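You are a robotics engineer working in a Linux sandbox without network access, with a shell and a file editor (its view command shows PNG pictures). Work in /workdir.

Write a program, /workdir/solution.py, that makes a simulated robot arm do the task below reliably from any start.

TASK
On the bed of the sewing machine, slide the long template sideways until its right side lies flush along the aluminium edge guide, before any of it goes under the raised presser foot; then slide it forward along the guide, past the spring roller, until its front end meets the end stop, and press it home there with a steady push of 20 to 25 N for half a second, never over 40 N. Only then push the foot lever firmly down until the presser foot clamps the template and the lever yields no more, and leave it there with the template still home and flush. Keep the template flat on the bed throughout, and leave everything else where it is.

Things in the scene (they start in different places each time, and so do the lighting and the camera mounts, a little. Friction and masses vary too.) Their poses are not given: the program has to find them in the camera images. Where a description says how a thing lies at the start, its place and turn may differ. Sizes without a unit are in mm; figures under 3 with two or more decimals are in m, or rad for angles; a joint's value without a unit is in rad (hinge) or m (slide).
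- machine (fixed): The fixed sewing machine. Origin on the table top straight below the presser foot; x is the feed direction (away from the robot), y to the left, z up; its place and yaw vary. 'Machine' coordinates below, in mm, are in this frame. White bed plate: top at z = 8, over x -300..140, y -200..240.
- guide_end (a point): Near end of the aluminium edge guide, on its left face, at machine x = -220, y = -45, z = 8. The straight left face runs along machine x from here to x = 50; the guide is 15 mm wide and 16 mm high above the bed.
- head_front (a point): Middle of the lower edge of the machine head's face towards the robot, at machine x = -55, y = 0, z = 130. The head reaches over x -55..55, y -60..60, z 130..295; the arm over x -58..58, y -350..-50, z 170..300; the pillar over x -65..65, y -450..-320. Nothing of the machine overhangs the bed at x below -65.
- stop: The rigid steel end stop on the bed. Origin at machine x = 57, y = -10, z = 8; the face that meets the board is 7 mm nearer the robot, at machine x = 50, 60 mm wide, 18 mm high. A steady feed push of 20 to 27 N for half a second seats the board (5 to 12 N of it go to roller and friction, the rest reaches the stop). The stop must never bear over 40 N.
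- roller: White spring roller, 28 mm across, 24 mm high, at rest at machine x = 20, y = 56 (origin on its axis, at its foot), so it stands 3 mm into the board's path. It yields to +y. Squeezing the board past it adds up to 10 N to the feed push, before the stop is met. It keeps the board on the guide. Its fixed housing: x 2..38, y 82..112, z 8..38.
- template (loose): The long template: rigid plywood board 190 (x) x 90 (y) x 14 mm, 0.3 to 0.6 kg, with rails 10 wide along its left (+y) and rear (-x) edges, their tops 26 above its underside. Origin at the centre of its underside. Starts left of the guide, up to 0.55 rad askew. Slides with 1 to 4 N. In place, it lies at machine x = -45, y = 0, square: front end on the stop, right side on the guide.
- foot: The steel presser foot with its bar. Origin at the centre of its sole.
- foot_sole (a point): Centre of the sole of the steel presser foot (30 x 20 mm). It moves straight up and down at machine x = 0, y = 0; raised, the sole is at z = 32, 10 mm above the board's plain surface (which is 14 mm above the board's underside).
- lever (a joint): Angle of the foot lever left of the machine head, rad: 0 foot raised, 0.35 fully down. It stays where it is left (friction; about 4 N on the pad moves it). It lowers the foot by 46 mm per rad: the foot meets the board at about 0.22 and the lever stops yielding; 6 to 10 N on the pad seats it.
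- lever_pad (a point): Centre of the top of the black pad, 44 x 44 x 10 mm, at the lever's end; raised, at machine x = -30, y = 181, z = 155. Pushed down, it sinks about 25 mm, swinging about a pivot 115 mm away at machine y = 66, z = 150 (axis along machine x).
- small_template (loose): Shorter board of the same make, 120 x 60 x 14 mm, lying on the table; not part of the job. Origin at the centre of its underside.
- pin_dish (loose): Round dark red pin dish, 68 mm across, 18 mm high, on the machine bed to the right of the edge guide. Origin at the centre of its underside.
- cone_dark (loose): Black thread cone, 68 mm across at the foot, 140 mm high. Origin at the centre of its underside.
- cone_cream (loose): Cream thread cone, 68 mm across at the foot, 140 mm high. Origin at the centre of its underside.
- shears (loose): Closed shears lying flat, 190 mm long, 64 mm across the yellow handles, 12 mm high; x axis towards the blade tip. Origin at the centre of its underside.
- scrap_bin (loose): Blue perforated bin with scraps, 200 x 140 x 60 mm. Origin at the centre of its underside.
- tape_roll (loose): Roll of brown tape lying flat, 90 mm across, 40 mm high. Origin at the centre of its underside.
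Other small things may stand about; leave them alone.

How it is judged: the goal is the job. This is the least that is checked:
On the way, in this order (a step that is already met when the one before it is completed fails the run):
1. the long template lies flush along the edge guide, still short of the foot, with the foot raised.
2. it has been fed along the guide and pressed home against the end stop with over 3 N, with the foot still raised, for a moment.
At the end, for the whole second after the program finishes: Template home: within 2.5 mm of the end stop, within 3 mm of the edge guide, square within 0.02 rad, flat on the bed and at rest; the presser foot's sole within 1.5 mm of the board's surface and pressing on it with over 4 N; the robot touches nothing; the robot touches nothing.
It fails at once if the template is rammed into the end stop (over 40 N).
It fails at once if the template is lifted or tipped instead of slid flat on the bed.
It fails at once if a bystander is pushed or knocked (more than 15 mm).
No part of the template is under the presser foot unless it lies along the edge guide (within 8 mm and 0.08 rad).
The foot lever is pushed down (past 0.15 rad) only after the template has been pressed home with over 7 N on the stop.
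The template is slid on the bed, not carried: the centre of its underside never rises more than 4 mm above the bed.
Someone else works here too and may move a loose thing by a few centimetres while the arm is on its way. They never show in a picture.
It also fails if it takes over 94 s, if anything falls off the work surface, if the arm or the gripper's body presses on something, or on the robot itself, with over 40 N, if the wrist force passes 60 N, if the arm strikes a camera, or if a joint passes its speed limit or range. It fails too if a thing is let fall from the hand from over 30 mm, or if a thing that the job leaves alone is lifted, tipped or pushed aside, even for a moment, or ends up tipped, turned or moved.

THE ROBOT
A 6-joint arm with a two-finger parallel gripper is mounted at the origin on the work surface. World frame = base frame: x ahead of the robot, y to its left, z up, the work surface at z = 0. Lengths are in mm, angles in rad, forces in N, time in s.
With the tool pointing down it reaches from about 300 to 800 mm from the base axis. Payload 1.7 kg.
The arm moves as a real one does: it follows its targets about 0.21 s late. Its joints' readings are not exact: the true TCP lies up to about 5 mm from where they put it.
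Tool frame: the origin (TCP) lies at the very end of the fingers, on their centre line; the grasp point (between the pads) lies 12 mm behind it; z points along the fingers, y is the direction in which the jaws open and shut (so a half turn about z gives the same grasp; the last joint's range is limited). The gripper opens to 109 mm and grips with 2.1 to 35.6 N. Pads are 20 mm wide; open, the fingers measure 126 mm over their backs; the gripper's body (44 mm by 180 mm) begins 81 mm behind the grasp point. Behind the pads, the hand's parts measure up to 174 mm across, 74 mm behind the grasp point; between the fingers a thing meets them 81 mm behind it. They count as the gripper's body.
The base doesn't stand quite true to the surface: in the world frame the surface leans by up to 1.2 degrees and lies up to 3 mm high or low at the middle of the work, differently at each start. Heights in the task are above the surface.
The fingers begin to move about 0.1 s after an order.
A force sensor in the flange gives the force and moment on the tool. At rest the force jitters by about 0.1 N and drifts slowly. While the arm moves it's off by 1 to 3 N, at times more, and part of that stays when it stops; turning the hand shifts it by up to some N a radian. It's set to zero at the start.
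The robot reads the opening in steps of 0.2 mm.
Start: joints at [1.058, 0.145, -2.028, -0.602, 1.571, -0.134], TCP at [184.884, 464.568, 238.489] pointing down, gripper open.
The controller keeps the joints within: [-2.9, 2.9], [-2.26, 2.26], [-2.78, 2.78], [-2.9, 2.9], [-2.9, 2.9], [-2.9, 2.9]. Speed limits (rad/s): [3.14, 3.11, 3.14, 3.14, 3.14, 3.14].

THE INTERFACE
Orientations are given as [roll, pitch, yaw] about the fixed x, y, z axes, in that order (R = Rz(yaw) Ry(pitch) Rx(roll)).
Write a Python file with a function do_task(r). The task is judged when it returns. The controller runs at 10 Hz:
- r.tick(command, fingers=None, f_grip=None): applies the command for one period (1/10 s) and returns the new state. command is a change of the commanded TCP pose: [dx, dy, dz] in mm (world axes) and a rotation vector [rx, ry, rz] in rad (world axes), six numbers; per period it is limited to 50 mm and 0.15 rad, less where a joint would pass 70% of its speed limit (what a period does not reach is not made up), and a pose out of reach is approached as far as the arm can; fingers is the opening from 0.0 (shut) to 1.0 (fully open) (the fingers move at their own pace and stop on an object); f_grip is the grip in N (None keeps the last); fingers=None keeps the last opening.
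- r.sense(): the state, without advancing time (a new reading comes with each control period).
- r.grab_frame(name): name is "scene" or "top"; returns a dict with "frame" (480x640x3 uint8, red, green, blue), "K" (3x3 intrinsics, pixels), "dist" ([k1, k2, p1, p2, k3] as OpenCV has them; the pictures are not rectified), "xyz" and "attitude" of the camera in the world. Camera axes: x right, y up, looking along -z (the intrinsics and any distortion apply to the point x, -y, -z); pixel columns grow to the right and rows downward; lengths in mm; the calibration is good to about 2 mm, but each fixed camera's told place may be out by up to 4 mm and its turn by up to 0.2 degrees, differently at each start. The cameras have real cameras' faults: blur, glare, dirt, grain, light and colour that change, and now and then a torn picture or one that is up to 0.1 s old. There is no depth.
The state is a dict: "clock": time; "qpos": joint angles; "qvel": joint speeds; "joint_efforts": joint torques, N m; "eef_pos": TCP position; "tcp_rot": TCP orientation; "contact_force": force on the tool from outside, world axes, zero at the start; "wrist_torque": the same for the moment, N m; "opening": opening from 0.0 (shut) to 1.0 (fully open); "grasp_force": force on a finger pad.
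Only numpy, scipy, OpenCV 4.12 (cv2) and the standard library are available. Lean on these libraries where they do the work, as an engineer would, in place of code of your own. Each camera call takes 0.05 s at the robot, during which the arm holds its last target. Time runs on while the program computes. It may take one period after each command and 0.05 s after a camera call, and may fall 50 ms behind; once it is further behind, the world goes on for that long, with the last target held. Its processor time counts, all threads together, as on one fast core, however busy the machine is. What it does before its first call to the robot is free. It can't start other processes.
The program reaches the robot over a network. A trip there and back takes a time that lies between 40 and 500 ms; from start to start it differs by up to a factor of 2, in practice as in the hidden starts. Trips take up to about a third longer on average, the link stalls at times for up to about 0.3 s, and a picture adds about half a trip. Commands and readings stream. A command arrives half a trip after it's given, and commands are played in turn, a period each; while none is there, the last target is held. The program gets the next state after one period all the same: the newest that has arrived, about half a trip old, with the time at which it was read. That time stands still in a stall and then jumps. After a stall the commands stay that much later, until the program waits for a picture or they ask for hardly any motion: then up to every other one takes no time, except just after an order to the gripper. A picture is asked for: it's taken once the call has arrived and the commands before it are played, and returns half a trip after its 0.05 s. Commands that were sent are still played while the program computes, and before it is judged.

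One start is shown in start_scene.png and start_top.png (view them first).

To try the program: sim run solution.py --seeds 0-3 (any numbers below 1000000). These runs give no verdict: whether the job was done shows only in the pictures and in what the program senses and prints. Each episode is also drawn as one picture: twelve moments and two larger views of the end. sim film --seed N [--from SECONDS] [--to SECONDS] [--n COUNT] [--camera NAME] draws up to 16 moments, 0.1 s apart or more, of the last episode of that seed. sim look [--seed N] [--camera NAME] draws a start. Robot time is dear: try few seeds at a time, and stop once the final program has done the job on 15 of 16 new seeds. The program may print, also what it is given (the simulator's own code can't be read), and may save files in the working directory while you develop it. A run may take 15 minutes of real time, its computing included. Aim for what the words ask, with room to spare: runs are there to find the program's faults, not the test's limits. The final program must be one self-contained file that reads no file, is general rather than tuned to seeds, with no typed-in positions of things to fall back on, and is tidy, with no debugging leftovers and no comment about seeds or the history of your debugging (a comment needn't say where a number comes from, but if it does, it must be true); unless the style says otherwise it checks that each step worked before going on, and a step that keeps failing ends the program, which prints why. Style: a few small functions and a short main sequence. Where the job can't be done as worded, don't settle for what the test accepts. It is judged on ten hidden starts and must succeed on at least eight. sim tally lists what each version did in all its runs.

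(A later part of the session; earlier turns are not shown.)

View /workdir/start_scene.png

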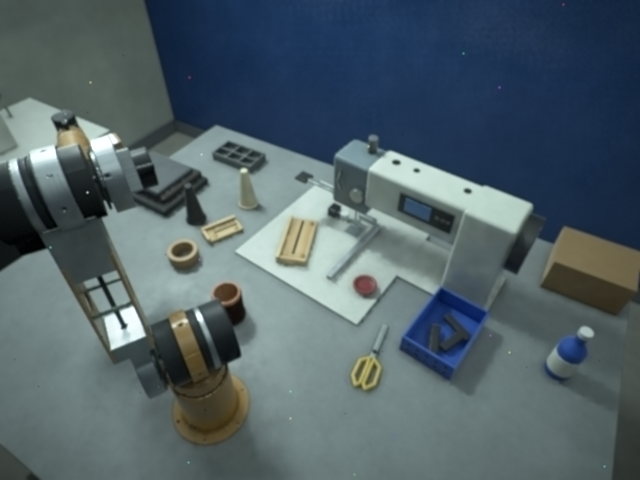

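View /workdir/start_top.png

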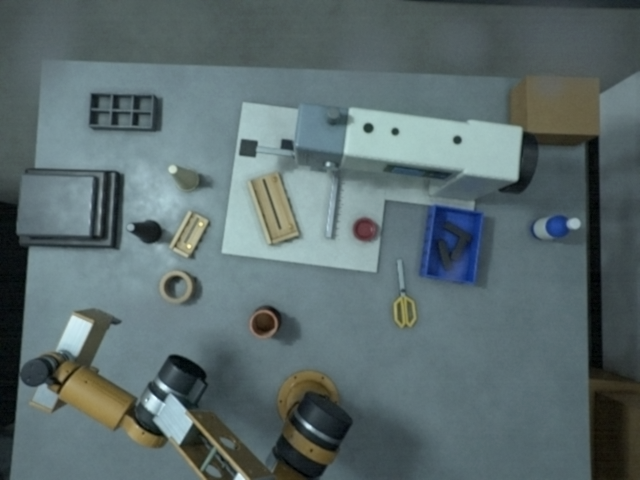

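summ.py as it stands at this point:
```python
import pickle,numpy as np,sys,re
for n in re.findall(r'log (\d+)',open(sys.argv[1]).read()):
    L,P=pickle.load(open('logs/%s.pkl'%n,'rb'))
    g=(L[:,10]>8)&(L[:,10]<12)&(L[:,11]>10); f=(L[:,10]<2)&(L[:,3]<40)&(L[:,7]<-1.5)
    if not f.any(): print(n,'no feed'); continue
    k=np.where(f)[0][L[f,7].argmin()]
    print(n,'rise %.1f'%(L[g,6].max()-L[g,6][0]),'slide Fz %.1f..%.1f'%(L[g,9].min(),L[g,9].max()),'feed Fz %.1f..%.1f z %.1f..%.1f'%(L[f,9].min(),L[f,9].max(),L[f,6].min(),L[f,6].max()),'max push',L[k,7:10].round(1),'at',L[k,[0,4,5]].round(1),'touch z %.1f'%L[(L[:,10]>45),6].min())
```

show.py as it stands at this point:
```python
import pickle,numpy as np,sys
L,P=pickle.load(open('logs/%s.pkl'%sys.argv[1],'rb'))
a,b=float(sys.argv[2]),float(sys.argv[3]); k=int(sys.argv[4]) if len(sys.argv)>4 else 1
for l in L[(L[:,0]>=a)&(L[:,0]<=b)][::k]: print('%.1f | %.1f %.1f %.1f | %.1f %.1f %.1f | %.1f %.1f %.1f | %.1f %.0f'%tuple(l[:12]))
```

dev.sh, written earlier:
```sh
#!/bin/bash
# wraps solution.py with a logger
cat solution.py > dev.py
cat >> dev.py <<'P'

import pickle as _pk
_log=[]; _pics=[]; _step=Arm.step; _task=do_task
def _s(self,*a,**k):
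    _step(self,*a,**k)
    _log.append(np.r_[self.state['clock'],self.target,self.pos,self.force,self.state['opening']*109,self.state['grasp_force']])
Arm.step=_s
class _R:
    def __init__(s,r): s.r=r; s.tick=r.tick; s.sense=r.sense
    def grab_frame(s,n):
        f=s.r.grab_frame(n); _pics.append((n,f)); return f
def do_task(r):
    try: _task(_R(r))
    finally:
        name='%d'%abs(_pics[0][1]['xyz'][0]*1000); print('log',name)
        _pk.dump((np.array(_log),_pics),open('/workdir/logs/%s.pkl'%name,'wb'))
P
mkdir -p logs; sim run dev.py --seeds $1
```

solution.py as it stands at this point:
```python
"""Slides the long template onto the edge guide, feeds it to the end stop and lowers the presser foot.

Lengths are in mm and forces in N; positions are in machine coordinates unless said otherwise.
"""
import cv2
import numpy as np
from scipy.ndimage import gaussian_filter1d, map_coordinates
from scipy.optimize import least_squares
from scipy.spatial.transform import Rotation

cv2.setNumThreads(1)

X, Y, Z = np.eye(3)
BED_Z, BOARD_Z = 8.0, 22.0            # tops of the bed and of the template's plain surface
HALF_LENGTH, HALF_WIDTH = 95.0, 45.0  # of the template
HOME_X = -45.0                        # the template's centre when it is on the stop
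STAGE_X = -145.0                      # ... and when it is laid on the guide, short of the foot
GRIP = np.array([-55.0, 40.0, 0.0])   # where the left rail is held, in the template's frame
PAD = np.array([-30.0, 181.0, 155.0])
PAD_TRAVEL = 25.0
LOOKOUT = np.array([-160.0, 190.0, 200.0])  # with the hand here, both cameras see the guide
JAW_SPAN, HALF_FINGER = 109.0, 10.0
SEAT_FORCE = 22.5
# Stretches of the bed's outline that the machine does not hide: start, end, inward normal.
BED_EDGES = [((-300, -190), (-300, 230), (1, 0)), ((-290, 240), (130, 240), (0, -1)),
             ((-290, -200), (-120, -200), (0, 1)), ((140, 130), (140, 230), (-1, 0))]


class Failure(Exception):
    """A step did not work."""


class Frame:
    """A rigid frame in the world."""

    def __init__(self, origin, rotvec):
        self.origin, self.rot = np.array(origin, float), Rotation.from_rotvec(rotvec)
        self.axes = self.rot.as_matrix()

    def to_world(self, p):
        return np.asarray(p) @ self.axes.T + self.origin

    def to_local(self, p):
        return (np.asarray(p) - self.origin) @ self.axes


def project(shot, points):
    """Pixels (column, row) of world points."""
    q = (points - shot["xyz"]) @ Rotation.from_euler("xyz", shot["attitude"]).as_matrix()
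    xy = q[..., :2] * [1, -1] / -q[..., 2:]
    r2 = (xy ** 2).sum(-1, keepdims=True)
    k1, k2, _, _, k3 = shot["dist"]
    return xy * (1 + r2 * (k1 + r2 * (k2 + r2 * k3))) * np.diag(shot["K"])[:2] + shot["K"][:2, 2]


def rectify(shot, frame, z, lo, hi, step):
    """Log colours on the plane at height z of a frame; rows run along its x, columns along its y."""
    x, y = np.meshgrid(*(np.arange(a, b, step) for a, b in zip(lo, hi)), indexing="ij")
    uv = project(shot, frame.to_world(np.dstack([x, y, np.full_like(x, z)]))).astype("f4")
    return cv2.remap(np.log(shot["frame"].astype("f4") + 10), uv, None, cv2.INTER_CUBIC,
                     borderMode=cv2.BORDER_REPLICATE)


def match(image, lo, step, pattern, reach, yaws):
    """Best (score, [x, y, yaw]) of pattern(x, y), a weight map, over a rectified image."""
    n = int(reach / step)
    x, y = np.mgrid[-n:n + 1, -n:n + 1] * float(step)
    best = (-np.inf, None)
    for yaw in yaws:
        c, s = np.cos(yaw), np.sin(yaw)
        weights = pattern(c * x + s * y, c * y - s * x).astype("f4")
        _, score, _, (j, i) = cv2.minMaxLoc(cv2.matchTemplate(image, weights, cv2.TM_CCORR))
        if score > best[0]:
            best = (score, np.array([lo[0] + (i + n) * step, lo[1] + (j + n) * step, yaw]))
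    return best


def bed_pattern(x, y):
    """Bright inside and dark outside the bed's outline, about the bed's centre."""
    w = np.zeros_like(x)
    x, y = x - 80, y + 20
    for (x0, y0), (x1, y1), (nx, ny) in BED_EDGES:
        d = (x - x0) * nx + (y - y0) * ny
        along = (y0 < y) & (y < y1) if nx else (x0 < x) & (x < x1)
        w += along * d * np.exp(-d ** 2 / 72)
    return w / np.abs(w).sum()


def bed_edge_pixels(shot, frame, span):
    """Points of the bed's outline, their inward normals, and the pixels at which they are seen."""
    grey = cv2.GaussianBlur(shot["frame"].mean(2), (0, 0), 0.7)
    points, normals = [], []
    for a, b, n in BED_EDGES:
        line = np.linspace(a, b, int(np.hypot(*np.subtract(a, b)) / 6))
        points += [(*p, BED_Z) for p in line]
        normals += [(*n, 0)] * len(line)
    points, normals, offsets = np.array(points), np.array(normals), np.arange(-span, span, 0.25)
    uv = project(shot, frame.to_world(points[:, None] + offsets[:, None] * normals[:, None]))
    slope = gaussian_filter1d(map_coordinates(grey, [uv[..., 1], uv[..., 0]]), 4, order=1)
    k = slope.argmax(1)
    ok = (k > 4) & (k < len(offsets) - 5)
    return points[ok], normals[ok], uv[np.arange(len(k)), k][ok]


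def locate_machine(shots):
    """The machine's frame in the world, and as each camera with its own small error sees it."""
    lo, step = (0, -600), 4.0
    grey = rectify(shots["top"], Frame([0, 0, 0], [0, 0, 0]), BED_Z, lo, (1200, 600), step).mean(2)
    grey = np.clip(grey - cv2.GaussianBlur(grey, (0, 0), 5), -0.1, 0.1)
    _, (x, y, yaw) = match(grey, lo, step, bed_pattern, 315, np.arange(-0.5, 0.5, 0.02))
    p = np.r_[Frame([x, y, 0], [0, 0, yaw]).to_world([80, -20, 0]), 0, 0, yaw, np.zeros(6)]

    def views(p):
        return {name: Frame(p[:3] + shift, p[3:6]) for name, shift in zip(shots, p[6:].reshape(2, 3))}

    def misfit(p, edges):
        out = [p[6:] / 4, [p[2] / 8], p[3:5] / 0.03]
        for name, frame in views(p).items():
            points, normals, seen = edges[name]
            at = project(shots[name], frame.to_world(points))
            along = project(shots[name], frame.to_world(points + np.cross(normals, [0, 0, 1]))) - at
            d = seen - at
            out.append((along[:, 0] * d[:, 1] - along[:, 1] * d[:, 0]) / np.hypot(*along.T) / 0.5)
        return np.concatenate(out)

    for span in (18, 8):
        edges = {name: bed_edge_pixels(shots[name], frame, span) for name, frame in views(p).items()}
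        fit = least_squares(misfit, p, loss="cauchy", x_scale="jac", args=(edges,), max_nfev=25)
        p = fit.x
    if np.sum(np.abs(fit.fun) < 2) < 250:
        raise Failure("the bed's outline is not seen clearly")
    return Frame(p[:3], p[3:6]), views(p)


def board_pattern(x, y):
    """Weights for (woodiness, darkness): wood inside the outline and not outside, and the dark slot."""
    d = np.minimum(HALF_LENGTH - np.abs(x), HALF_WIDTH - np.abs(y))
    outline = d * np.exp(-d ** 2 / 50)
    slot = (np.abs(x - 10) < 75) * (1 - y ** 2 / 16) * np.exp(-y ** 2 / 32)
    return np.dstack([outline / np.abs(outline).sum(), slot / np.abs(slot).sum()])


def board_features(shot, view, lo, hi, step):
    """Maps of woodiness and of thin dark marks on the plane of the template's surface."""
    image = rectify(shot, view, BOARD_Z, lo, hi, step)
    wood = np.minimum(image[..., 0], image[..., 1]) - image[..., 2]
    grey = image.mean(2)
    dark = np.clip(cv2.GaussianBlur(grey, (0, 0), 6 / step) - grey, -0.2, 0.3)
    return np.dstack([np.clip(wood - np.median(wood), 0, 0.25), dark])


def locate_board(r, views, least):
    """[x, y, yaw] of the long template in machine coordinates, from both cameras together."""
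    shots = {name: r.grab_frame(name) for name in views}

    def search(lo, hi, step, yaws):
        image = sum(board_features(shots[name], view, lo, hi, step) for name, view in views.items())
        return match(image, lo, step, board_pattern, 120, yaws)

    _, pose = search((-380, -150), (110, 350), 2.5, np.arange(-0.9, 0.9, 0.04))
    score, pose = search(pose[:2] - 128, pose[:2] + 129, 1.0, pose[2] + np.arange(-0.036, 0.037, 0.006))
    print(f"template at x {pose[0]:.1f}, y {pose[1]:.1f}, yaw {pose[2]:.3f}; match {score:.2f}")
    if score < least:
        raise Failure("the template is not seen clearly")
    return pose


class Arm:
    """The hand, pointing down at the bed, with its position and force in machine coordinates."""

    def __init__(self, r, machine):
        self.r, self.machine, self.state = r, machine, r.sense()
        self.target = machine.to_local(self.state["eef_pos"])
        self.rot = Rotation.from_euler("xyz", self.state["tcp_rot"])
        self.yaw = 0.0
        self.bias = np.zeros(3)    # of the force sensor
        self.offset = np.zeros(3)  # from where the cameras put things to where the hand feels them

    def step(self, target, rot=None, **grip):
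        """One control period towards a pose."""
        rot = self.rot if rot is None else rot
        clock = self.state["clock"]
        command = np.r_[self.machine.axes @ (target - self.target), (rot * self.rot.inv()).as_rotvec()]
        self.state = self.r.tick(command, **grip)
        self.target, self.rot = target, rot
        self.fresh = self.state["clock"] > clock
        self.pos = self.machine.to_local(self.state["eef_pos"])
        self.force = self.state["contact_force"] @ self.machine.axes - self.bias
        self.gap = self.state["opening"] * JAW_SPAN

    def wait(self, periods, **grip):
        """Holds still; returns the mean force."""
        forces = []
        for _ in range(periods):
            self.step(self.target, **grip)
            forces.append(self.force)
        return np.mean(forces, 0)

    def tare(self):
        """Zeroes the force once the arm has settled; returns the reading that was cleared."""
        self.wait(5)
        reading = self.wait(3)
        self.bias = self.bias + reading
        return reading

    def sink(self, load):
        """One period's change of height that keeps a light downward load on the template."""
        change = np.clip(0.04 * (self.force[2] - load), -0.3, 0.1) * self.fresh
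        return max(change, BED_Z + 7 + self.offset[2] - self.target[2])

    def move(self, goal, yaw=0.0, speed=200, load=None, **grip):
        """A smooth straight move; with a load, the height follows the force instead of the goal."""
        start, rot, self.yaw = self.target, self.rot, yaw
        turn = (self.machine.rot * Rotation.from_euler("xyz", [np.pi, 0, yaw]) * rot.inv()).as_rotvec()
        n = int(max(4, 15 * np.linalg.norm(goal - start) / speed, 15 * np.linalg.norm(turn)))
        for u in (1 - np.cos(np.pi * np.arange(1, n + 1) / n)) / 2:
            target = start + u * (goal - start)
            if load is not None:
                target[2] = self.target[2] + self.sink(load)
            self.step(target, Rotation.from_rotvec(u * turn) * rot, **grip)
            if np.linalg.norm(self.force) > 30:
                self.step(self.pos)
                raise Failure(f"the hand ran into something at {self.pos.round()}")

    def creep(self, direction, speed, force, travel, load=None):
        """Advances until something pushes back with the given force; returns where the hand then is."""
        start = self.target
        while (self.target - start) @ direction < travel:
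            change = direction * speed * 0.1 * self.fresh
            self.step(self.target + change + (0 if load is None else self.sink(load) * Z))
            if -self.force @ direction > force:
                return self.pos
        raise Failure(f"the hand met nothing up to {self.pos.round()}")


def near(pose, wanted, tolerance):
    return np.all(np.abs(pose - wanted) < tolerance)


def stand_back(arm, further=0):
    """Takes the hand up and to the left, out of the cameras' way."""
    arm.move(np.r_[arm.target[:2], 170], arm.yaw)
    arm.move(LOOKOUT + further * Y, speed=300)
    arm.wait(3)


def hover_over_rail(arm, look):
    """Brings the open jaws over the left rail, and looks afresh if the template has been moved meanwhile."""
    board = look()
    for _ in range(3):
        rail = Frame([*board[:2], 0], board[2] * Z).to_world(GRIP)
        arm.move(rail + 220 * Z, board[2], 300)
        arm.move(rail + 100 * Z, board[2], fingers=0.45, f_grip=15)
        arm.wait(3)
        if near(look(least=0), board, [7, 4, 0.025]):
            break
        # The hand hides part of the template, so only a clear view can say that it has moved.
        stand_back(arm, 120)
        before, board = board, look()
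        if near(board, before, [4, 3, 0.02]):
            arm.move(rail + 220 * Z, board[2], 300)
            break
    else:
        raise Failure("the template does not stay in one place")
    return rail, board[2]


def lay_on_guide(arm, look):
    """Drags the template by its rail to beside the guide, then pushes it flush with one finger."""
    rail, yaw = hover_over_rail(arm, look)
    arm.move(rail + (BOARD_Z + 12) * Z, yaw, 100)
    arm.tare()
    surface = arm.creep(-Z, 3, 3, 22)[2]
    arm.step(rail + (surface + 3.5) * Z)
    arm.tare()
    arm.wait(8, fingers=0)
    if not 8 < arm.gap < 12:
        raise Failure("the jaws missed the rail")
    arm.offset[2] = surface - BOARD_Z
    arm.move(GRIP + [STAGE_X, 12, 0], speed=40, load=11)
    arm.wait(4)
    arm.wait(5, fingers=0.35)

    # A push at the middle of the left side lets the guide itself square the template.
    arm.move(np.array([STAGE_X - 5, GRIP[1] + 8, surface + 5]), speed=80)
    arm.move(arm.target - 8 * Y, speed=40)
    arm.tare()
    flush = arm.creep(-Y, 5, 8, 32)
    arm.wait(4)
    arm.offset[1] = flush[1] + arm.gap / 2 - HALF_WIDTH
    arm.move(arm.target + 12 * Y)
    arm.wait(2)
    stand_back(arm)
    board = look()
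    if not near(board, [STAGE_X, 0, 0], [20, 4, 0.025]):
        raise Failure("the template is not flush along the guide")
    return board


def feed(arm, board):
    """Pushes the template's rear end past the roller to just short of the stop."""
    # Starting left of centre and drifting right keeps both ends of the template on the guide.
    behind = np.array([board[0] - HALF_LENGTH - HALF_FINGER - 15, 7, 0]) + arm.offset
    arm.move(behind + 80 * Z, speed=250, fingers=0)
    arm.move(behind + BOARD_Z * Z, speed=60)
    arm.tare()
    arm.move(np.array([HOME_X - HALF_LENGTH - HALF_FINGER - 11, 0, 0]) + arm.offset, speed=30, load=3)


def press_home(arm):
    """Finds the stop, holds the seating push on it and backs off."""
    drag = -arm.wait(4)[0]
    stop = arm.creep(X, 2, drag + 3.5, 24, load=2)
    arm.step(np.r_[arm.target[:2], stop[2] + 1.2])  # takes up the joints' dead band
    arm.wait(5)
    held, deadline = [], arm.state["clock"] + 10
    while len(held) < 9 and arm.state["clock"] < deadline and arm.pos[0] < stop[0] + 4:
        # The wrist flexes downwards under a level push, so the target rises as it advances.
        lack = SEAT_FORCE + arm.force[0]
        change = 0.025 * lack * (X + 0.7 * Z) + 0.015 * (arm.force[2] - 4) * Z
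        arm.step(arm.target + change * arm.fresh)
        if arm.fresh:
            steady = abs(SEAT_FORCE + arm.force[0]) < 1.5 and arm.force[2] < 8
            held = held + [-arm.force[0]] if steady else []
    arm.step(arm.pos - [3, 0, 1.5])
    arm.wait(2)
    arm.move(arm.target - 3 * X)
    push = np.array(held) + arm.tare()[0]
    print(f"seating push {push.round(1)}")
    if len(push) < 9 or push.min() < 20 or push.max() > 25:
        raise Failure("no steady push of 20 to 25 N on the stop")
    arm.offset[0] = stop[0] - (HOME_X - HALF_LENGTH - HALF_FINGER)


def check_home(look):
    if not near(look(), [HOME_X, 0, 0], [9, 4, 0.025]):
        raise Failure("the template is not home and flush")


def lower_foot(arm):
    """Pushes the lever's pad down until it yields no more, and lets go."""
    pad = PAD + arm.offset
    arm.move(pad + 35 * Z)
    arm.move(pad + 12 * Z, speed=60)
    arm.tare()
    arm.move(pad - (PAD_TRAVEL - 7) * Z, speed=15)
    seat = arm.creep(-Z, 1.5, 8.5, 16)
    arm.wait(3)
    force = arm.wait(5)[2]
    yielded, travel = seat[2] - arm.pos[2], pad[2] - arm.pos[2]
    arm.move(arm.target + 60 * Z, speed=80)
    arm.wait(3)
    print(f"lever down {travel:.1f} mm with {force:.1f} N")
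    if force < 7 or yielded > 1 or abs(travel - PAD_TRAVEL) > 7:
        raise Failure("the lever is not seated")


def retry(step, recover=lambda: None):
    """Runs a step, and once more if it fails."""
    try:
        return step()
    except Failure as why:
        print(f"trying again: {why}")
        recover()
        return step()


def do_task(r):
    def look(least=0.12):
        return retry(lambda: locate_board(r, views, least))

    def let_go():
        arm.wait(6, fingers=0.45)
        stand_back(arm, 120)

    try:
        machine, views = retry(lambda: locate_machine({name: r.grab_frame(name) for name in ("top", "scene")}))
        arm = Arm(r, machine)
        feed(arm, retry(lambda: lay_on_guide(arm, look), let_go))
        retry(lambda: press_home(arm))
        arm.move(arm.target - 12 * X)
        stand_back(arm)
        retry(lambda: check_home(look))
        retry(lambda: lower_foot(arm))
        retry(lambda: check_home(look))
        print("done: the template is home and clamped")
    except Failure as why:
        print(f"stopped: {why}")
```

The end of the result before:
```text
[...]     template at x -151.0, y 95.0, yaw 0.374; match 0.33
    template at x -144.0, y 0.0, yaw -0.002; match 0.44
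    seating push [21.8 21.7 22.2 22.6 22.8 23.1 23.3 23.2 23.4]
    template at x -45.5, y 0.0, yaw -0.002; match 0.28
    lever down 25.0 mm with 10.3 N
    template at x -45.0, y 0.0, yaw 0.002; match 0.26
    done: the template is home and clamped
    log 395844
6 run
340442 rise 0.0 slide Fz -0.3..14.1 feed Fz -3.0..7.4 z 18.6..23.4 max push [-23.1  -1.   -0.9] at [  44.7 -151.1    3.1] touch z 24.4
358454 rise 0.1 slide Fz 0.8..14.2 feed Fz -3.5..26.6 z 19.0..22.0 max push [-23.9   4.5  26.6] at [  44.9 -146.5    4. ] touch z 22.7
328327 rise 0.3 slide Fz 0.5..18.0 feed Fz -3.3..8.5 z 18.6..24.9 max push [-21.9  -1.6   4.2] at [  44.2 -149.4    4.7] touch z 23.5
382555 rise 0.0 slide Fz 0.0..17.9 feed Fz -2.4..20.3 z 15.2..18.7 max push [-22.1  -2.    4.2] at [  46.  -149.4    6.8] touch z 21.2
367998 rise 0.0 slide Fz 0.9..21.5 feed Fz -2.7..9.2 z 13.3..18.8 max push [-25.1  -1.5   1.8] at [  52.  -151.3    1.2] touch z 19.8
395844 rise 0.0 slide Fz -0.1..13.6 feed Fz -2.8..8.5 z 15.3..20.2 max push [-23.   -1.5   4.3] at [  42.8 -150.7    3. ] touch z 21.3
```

```bash
cd /workdir; python3 - <<'E'
s=open('solution.py').read()
def rep(a,b):
    global s
    assert a in s,a
    s=s.replace(a,b)
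rep('''def board_features(''','''def rear_pattern(x, y):
    """The part of the template that stays in view when it is under the machine's head."""
    return board_pattern(x, y) * (x < 20)[..., None] * 1.7


def board_features(''')
rep("def locate_board(r, views, least):","def locate_board(r, views, pattern, least):")
rep("match(image, lo, step, board_pattern, 120, yaws)","match(image, lo, step, pattern, 120, yaws)")
rep('''    def look(least=0.12):
        return retry(lambda: locate_board(r, views, least))''','''    def look(pattern=board_pattern, least=0.15):
        return retry(lambda: locate_board(r, views, pattern, least))''')
rep("near(look(), [HOME_X","near(look(rear_pattern), [HOME_X")
rep('''    arm.step(np.r_[arm.target[:2], stop[2] + 1.2])  # takes up the joints' dead band
    arm.wait(5)
''','''    arm.wait(2)
''')
rep('''        # The wrist flexes downwards under a level push, so the target rises as it advances.
        lack = SEAT_FORCE + arm.force[0]
        change = 0.025 * lack * (X + 0.7 * Z) + 0.015 * (arm.force[2] - 4) * Z
        arm.step(arm.target + change * arm.fresh)
''','''        # A level push flexes the wrist so that it bears down: the target rises as it advances to offset that.
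        lack, load = SEAT_FORCE + arm.force[0], arm.force[2]
        advance = 0.025 * (lack if load < 10 else min(lack, 0))
        rise = 0.7 * max(advance, 0) * (load > 2) + 0.018 * (load - 4)
        arm.step(arm.target + np.array([advance, 0, rise]) * arm.fresh)
''')
rep("arm.pos - [3, 0, 1.5]","arm.pos - [3, 0, 2.5]")
rep("BED_Z + 7 + self","BED_Z + 8 + self")
rep("arm.move(behind + BOARD_Z * Z, speed=60)","arm.move(behind + (BOARD_Z + 3) * Z, speed=60)")
rep("load=11","load=10")
rep("drag + 3.5, 24, load=2)","drag + 3.5, 24, load=3)")
open('solution.py','w').write(s)
E
cat > off.py <<'E'
from solution import *
import pickle,glob
class R:
    def __init__(s,d): s.d=d
    def grab_frame(s,n): return s.d[n]
for f in sorted(glob.glob('logs/*.pkl')):
    L,P=pickle.load(open(f,'rb')); M,V=locate_machine(dict(P[:2])); print(f)
    for d in (P[-4:-2],P[-2:]): locate_board(R(dict(d)),V,rear_pattern,0)
E
OMP_NUM_THREADS=1 python3 off.py
```

```text
logs/328327.pkl
template at x -48.0, y 0.0, yaw -0.014; match 0.29
template at x -49.0, y 0.0, yaw -0.014; match 0.29
logs/340442.pkl
template at x -48.5, y 0.0, yaw 0.002; match 0.38
template at x -49.0, y 0.0, yaw 0.002; match 0.38
logs/347979.pkl
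template at x -45.5, y 0.0, yaw -0.002; match 0.46
template at x -46.5, y 0.0, yaw -0.002; match 0.48
logs/352168.pkl
template at x -46.0, y -1.0, yaw 0.002; match 0.30
template at x -45.0, y -1.0, yaw 0.002; match 0.37
logs/358251.pkl
template at x -46.0, y 0.0, yaw 0.002; match 0.33
template at x -45.0, y 0.0, yaw 0.002; match 0.31
logs/358454.pkl
template at x -46.0, y 0.0, yaw -0.002; match 0.41
template at x -45.0, y 0.0, yaw -0.002; match 0.38
logs/363863.pkl
template at x -45.0, y 0.0, yaw 0.002; match 0.45
template at x -45.5, y 0.0, yaw 0.002; match 0.43
logs/367998.pkl
template at x -45.5, y -1.0, yaw -0.016; match 0.42
template at x -45.0, y -1.0, yaw -0.016; match 0.42
logs/382555.pkl
template at x -46.5, y 1.0, yaw 0.004; match 0.42
template at x -46.5, y 1.0, yaw 0.004; match 0.42
logs/395844.pkl
template at x -44.0, y 0.0, yaw 0.002; match 0.40
template at x -45.0, y 0.0, yaw 0.002; match 0.38
logs/397790.pkl
template at x -43.5, y 1.0, yaw 0.004; match 0.40
template at x -44.0, y 1.0, yaw 0.016; match 0.38
```

```bash
cd /workdir; python3 - <<'E'
s=open('solution.py').read()
def rep(a,b):
    global s
    assert a in s,a
    s=s.replace(a,b)
a=s.index("    def search(lo, hi"); b=s.index('    print(f"template at')
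s=s[:a]+'''    lo, step = (-380, -150), 2.0
    image = sum(board_features(shots[name], view, lo, (110, 350), step) for name, view in views.items())
    pose = match(image, lo, step, pattern, 120, np.arange(-0.9, 0.9, 0.04))
    x, y = np.mgrid[-115:116:step, -65:66:step]
    weights = pattern(x, y)

    def cost(p):
        at = (Frame([*p[:2], 0], p[2] * Z).to_world(np.dstack([x, y, 0 * x]))[..., :2] - lo) / step
        return -sum(np.sum(weights[..., k] * map_coordinates(image[..., k], at.T, order=1).T) for k in (0, 1))

    simplex = pose + np.vstack([np.zeros(3), np.diag([3, 1.5, 0.02])])
    fit = minimize(cost, pose, method="Nelder-Mead", options={"initial_simplex": simplex, "maxfev": 70})
    score, pose = -fit.fun, fit.x
'''+s[b:]
rep("for name in views}\n\n    lo,","for name in views}\n    lo,")
rep("import least_squares","import least_squares, minimize")
rep("Best (score, [x, y, yaw]) of","Best pose [x, y, yaw] of")
rep("    return best\n","    return best[1]\n")
rep("_, (x, y, yaw) = match","x, y, yaw = match")
open('solution.py','w').write(s)
E
cat >> off.py <<'E'
import time
for f in sorted(glob.glob('data/*.pkl')):
    d=pickle.load(open(f,'rb')); d={n:d[n][2] for n in ('top','scene')}; M,V=locate_machine(d); t=time.process_time(); locate_board(R(d),V,board_pattern,0)
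print(time.process_time()-t)
E
OMP_NUM_THREADS=1 python3 off.py | grep -v logs
```

```text
template at x -48.9, y 1.0, yaw 0.000; match 0.28
template at x -48.9, y 1.0, yaw -0.000; match 0.28
template at x -49.0, y -1.0, yaw -0.000; match 0.37
template at x -49.0, y -1.0, yaw 0.000; match 0.38
template at x -46.8, y -0.6, yaw -0.021; match 0.43
template at x -47.1, y -0.6, yaw -0.022; match 0.45
template at x -45.8, y -1.0, yaw -0.000; match 0.29
template at x -45.0, y -1.0, yaw -0.000; match 0.36
template at x -46.9, y -1.0, yaw 0.000; match 0.31
template at x -45.2, y -1.0, yaw 0.000; match 0.31
template at x -46.1, y 1.0, yaw 0.000; match 0.40
template at x -45.0, y 1.0, yaw 0.000; match 0.37
template at x -45.3, y -1.0, yaw 0.000; match 0.42
template at x -46.9, y -1.0, yaw -0.000; match 0.41
template at x -46.9, y -1.0, yaw -0.000; match 0.41
template at x -45.3, y -1.0, yaw 0.000; match 0.42
template at x -47.8, y 1.0, yaw -0.000; match 0.42
template at x -47.1, y 1.0, yaw -0.000; match 0.42
template at x -45.0, y 0.7, yaw 0.020; match 0.38
template at x -45.2, y 0.5, yaw 0.025; match 0.36
template at x -44.2, y 1.0, yaw -0.000; match 0.40
template at x -44.9, y 1.0, yaw 0.000; match 0.37
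template at x -150.0, y 100.9, yaw -0.177; match 0.34
template at x -156.5, y 104.3, yaw -0.097; match 0.40
template at x -162.8, y 101.9, yaw -0.502; match 0.36
template at x -143.0, y 111.0, yaw -0.000; match 0.44
template at x -147.8, y 102.9, yaw -0.357; match 0.35
template at x -164.5, y 105.6, yaw -0.373; match 0.30
template at x -158.1, y 121.1, yaw 0.352; match 0.33
template at x -142.1, y 103.9, yaw -0.139; match 0.41
template at x -138.2, y 112.3, yaw -0.186; match 0.40
template at x -146.8, y 120.8, yaw 0.463; match 0.41
template at x -150.9, y 95.2, yaw 0.376; match 0.42
template at x -163.0, y 97.0, yaw -0.036; match 0.38
0.22175554800000086
```

```bash
cd /workdir; python3 - <<'E'
s=open('solution.py').read()
a='''        return -sum(np.sum(weights[..., k] * map_coordinates(image[..., k], at.T, order=1).T) for k in (0, 1))
'''
assert a in s
s=s.replace(a,'''        seen = [map_coordinates(image[..., k], at.T, prefilter=False).T for k in (0, 1)]
        return -np.sum(weights * np.dstack(seen))
''')
open('solution.py','w').write(s)
E
OMP_NUM_THREADS=1 python3 off.py | grep -v logs
```

```text
template at x -48.6, y 0.3, yaw -0.006; match 0.27
template at x -48.6, y 0.3, yaw -0.006; match 0.27
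template at x -49.0, y -0.4, yaw -0.002; match 0.36
template at x -49.4, y -0.4, yaw -0.002; match 0.36
template at x -46.7, y -0.0, yaw -0.002; match 0.42
template at x -47.2, y -0.0, yaw -0.002; match 0.44
template at x -46.3, y -0.6, yaw 0.006; match 0.28
template at x -45.5, y -0.9, yaw 0.003; match 0.34
template at x -46.4, y -0.1, yaw 0.004; match 0.30
template at x -45.9, y -0.3, yaw 0.003; match 0.29
template at x -46.2, y 0.4, yaw 0.003; match 0.38
template at x -45.7, y 0.3, yaw 0.004; match 0.35
template at x -45.8, y -0.1, yaw 0.001; match 0.41
template at x -46.6, y -0.1, yaw 0.003; match 0.39
template at x -47.1, y -0.6, yaw -0.008; match 0.39
template at x -46.1, y -0.6, yaw -0.003; match 0.39
template at x -47.1, y 0.6, yaw 0.001; match 0.40
template at x -47.2, y 0.6, yaw 0.001; match 0.40
template at x -45.5, y 0.1, yaw 0.002; match 0.37
template at x -45.9, y 0.1, yaw 0.004; match 0.35
template at x -44.4, y 0.7, yaw 0.004; match 0.38
template at x -45.5, y 0.6, yaw 0.002; match 0.35
template at x -150.1, y 101.0, yaw -0.177; match 0.33
template at x -156.4, y 104.3, yaw -0.098; match 0.39
template at x -162.6, y 101.9, yaw -0.502; match 0.35
template at x -143.3, y 111.0, yaw 0.000; match 0.41
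template at x -147.8, y 102.9, yaw -0.357; match 0.34
template at x -164.5, y 105.6, yaw -0.373; match 0.29
template at x -158.4, y 121.0, yaw 0.352; match 0.32
template at x -142.2, y 103.9, yaw -0.139; match 0.39
template at x -138.6, y 112.4, yaw -0.187; match 0.39
template at x -146.8, y 120.8, yaw 0.462; match 0.39
template at x -151.0, y 95.1, yaw 0.376; match 0.40
template at x -163.3, y 96.9, yaw -0.037; match 0.36
0.28103931800000126
```

```bash
cd /workdir; ./dev.sh 3,4,7,11,12,13 | tee o.txt | grep -v -e drawn -e printed; python3 summ.py o.txt; python3 show.py 340442 39 48 3
```

```text
seed 3: ran (66.66 s, 1.38 s of it while the program computed)
  peaks (forces smoothed over 0.04 s; joint_speed as a share of its limit): {'wrist_N': 30.84, 'joint_speed': 0.3}
    template at x -164.6, y 105.6, yaw -0.373; match 0.29
    template at x -163.6, y 105.0, yaw -0.367; match 0.23
    template at x -144.8, y -0.3, yaw -0.001; match 0.36
    seating push [21.3 21.5 21.5 21.7 21.7 21.8 21.8 22.1 22. ]
    template at x -49.0, y -0.4, yaw -0.004; match 0.36
    lever down 25.6 mm with 11.2 N
    template at x -49.5, y -0.4, yaw -0.005; match 0.36
    done: the template is home and clamped
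    log 340442
seed 4: ran (67.58 s, 1.55 s of it while the program computed)
  peaks (forces smoothed over 0.04 s; joint_speed as a share of its limit): {'wrist_N': 34.6, 'joint_speed': 0.26}
    template at x -147.8, y 103.0, yaw -0.357; match 0.34
    template at x -147.3, y 103.0, yaw -0.359; match 0.29
    template at x -145.5, y 0.3, yaw 0.001; match 0.41
    seating push [22.2 22.6 22.8 23.2 23.5 23.6 23.3 23.1 23.9]
    template at x -46.2, y 0.4, yaw 0.003; match 0.38
    lever down 24.2 mm with 10.4 N
    template at x -45.7, y 0.3, yaw 0.004; match 0.36
    done: the template is home and clamped
    log 358454
seed 7: ran (65.41 s, 1.39 s of it while the program computed)
  peaks (forces smoothed over 0.04 s; joint_speed as a share of its limit): {'wrist_N': 22.36, 'joint_speed': 0.3}
    template at x -158.4, y 121.0, yaw 0.352; match 0.32
    template at x -158.3, y 121.1, yaw 0.351; match 0.23
    template at x -144.2, y 0.4, yaw -0.003; match 0.29
    seating push [21.7 21.6 21.9 21.8 21.9 22.1 22.1 22.2 22.3]
    template at x -48.6, y 0.6, yaw -0.010; match 0.27
    lever down 24.0 mm with 11.5 N
    template at x -47.4, y 0.6, yaw -0.007; match 0.27
    done: the template is home and clamped
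    log 328327
seed 11: ran (69.72 s, 1.33 s of it while the program computed)
  peaks (forces smoothed over 0.04 s; joint_speed as a share of its limit): {'wrist_N': 32.55, 'joint_speed': 0.27}
    template at x -162.8, y 97.1, yaw -0.037; match 0.37
    template at x -161.9, y 97.1, yaw -0.037; match 0.27
    template at x -146.4, y 0.2, yaw -0.002; match 0.37
    seating push [22.1 22.1 22.1 22.3 22.1 22.2 22.3 22.2 22.4]
    template at x -44.7, y 0.1, yaw -0.001; match 0.33
    lever down 25.3 mm with 11.2 N
    template at x -44.3, y 0.1, yaw -0.000; match 0.33
    done: the template is home and clamped
    log 339860
seed 12: ran (63.54 s, 1.47 s of it while the program computed)
  peaks (forces smoothed over 0.04 s; joint_speed as a share of its limit): {'wrist_N': 24.58, 'joint_speed': 0.3}
    template at x -154.0, y 102.5, yaw 0.306; match 0.41
    template at x -153.4, y 102.9, yaw 0.302; match 0.32
    template at x -145.4, y 0.8, yaw -0.002; match 0.38
    seating push [21.6 21.6 21.5 21.7 21.9 21.8 22.2 22.1 22.1]
    template at x -48.9, y 0.9, yaw -0.005; match 0.33
    lever down 25.5 mm with 11.0 N
    template at x -48.9, y 0.9, yaw -0.006; match 0.33
    done: the template is home and clamped
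    log 345773
seed 13: ran (69.86 s, 1.34 s of it while the program computed)
  peaks (forces smoothed over 0.04 s; joint_speed as a share of its limit): {'wrist_N': 26.02, 'joint_speed': 0.26}
    template at x -162.1, y 122.3, yaw -0.547; match 0.25
    template at x -161.2, y 121.6, yaw -0.545; match 0.23
    template at x -147.5, y -0.2, yaw 0.000; match 0.33
    seating push [20.9 21.  21.  21.2 21.2 21.3 21.4 21.6 21.6]
    template at x -45.9, y -0.1, yaw -0.003; match 0.30
    lever down 24.6 mm with 10.4 N
    template at x -46.3, y -0.0, yaw -0.000; match 0.34
    done: the template is home and clamped
    log 390908
6 run
340442 rise 0.0 slide Fz -0.3..12.8 feed Fz -2.8..16.3 z 21.0..26.5 max push [-26.7  -0.   15. ] at [  42.6 -151.1    3. ] touch z 24.4
358454 rise 0.1 slide Fz 0.5..14.3 feed Fz -3.3..26.2 z 22.2..25.4 max push [-24.1   1.3   3.8] at [  48.3 -146.4    2.8] touch z 22.7
328327 rise 0.3 slide Fz -0.2..17.4 feed Fz -3.0..12.4 z 20.7..25.4 max push [-22.   -3.6   3.8] at [  46.2 -149.5    4.9] touch z 23.5
339860 rise 0.0 slide Fz 0.1..21.7 feed Fz -1.1..24.0 z 21.1..24.5 max push [-21.7   1.3   4.1] at [  49.6 -144.5    4.9] touch z 22.8
345773 rise 0.0 slide Fz -0.1..20.4 feed Fz -1.6..17.5 z 22.7..27.4 max push [-21.8  -2.9   4. ] at [  43.3 -151.5    3.9] touch z 25.2
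390908 rise 0.1 slide Fz 0.9..15.5 feed Fz -2.0..16.3 z 14.3..20.9 max push [-22.   -2.7   4.1] at [  50.1 -150.     3.4] touch z 19.4
39.0 | -154.0 2.5 20.6 | -153.5 2.8 23.2 | -4.5 -0.4 4.2 | 0.5 2
39.3 | -153.4 2.5 20.7 | -153.5 2.9 21.9 | -4.0 0.1 4.6 | 0.5 2
39.6 | -152.8 2.5 20.8 | -152.9 2.9 21.8 | -4.7 0.2 5.3 | 0.5 2
39.9 | -152.2 2.5 21.1 | -152.4 2.9 21.6 | -5.3 -0.3 5.5 | 0.5 2
40.2 | -151.6 2.5 21.4 | -152.1 2.9 21.5 | -5.0 -0.3 5.0 | 0.5 2
40.5 | -151.0 2.5 21.6 | -151.8 3.0 21.3 | -4.8 -0.9 4.8 | 0.5 2
40.8 | -150.4 2.5 21.9 | -151.4 3.0 21.1 | -4.8 -0.7 5.0 | 0.5 2
41.1 | -149.8 2.5 21.7 | -151.2 3.1 21.4 | -3.2 -0.9 -1.8 | 0.5 1
41.4 | -149.2 2.5 21.1 | -151.1 3.0 21.5 | -8.1 -0.8 -1.8 | 0.5 4
41.7 | -148.9 2.5 21.0 | -151.1 3.0 21.4 | -11.0 -0.8 -1.4 | 0.5 5
42.0 | -148.1 2.5 20.7 | -151.1 3.0 21.2 | -13.3 -0.9 -0.8 | 0.5 6
42.3 | -147.6 2.5 20.7 | -151.1 3.0 21.1 | -22.1 -0.3 8.5 | 0.5 11
42.6 | -147.7 2.5 21.1 | -151.1 3.0 21.0 | -26.7 -0.0 15.0 | 0.5 13
42.9 | -148.0 2.5 21.7 | -151.1 3.0 21.0 | -26.4 -0.0 16.2 | 0.5 13
43.2 | -148.3 2.5 22.4 | -151.1 3.0 21.1 | -19.3 -1.2 9.0 | 0.5 10
43.5 | -147.8 2.5 22.6 | -151.1 3.1 21.1 | -12.7 -1.5 0.3 | 0.5 6
43.8 | -147.1 2.5 22.4 | -151.1 3.0 21.2 | -17.1 -1.0 4.0 | 0.5 8
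44.1 | -146.9 2.5 22.7 | -151.1 3.0 21.1 | -22.8 0.1 10.1 | 0.5 11
44.4 | -146.9 2.5 23.0 | -151.1 3.0 21.1 | -21.4 -0.2 7.5 | 0.5 10
44.7 | -146.8 2.5 23.2 | -151.1 3.1 21.2 | -19.0 -0.5 4.0 | 0.5 9
45.0 | -146.5 2.5 23.4 | -151.1 3.0 21.2 | -18.9 -0.4 3.0 | 0.5 9
45.3 | -146.2 2.5 23.5 | -151.1 3.1 21.2 | -20.3 -0.3 3.5 | 0.5 10
45.6 | -146.1 2.5 23.6 | -151.1 3.1 21.1 | -21.1 -0.1 3.8 | 0.5 10
45.9 | -146.0 2.5 23.7 | -151.1 3.1 21.2 | -21.5 0.1 4.1 | 0.5 10
46.2 | -145.9 2.5 23.7 | -151.1 3.1 21.1 | -21.6 0.1 4.3 | 0.5 11
46.5 | -154.1 3.1 18.7 | -151.1 3.1 21.2 | -21.9 -1.1 3.6 | 0.5 11
46.8 | -154.6 3.1 18.7 | -151.1 3.2 21.9 | -6.0 -1.2 -2.4 | 0.5 3
47.1 | -157.1 3.1 18.7 | -151.9 3.7 21.9 | 0.6 -0.6 -0.5 | 0.5 0
47.4 | -157.1 3.1 18.7 | -156.2 4.4 19.8 | 0.2 -0.1 -0.4 | 0.5 0
47.7 | -157.1 3.1 18.7 | -156.8 3.6 19.5 | 0.2 -0.1 -0.1 | 0.5 0
```

```bash
cd /workdir; python3 - <<'E'
s=open('solution.py').read()
def rep(a,b):
    global s
    assert a in s,a
    s=s.replace(a,b)
rep("advance = 0.025 * (lack if load < 10 else min(lack, 0))","advance = min(0.025 * lack, 0.2 if load < 10 else 0)")
rep("drag + 3.5, 24,","drag + 3.5, 28,")
open('solution.py','w').write(s)
open('t1.py','w').write(s+'''
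_lb=locate_board; _n=[0]
def locate_board(*a):
    p=_lb(*a); _n[0]+=1
    return p+[15,-30,0.1] if _n[0]==1 else p
''')
open('t2.py','w').write(s+'''
_h=hover_over_rail; _n=[0]
def hover_over_rail(*a):
    p,y=_h(*a); _n[0]+=1
    return (p+[0,-32,0] if _n[0]==1 else p),y
''')
import pickle,glob,numpy as np,cv2
T=[]
for f in sorted(glob.glob('logs/*.pkl'))[:12]:
    L,P=pickle.load(open(f,'rb')); a,b=[P[i][1]['frame'].mean(2) for i in (0,-2)]; b*=np.median(a)/np.median(b)
    T.append(np.dstack([a,b,b]).clip(0,255).astype('u1')[40:380,60:600])
cv2.imwrite('z.png',np.vstack([np.hstack(T[i:i+3]) for i in (0,3,6,9)]))
E
sim run t1.py --seeds 14; sim run t2.py --seeds 15
```

View /workdir/z.png

```text
seed 14: ran (73.78 s, 1.84 s of it while the program computed)
  peaks (forces smoothed over 0.04 s; joint_speed as a share of its limit): {'wrist_N': 23.9, 'joint_speed': 0.4}
  printed:
    template at x -161.6, y 96.4, yaw 0.352; match 0.40
    template at x -160.8, y 96.9, yaw 0.350; match 0.25
    template at x -161.8, y 96.3, yaw 0.351; match 0.39
    template at x -161.4, y 96.5, yaw 0.352; match 0.30
    template at x -145.7, y 0.4, yaw 0.002; match 0.38
    seating push [21.1 21.2 21.4 21.5 21.7 21.7 21.6 21.6 21.7]
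    template at x -44.6, y 0.2, yaw -0.007; match 0.33
    lever down 26.1 mm with 11.6 N
    template at x -44.4, y 0.5, yaw 0.001; match 0.31
    done: the template is home and clamped
seed 14 drawn, picture: /workdir/pics/film_46_14.png
1 run
seed 15: ran (77.17 s, 1.4 s of it while the program computed)
  peaks (forces smoothed over 0.04 s; joint_speed as a share of its limit): {'wrist_N': 21.99, 'joint_speed': 0.26}
  printed:
    template at x -151.9, y 96.3, yaw -0.172; match 0.33
    template at x -151.0, y 96.1, yaw -0.171; match 0.23
    trying again: the jaws missed the rail
    template at x -151.8, y 96.3, yaw -0.175; match 0.32
    template at x -150.6, y 96.0, yaw -0.175; match 0.23
    template at x -145.6, y 1.0, yaw -0.003; match 0.35
    seating push [21.4 21.6 21.4 21.5 21.5 21.7 21.9 21.9 21.7]
    template at x -46.6, y 1.0, yaw -0.004; match 0.32
    lever down 24.5 mm with 10.2 N
    template at x -46.1, y 1.0, yaw -0.003; match 0.29
    done: the template is home and clamped
seed 15 drawn, picture: /workdir/pics/film_47_15.png
1 run
```

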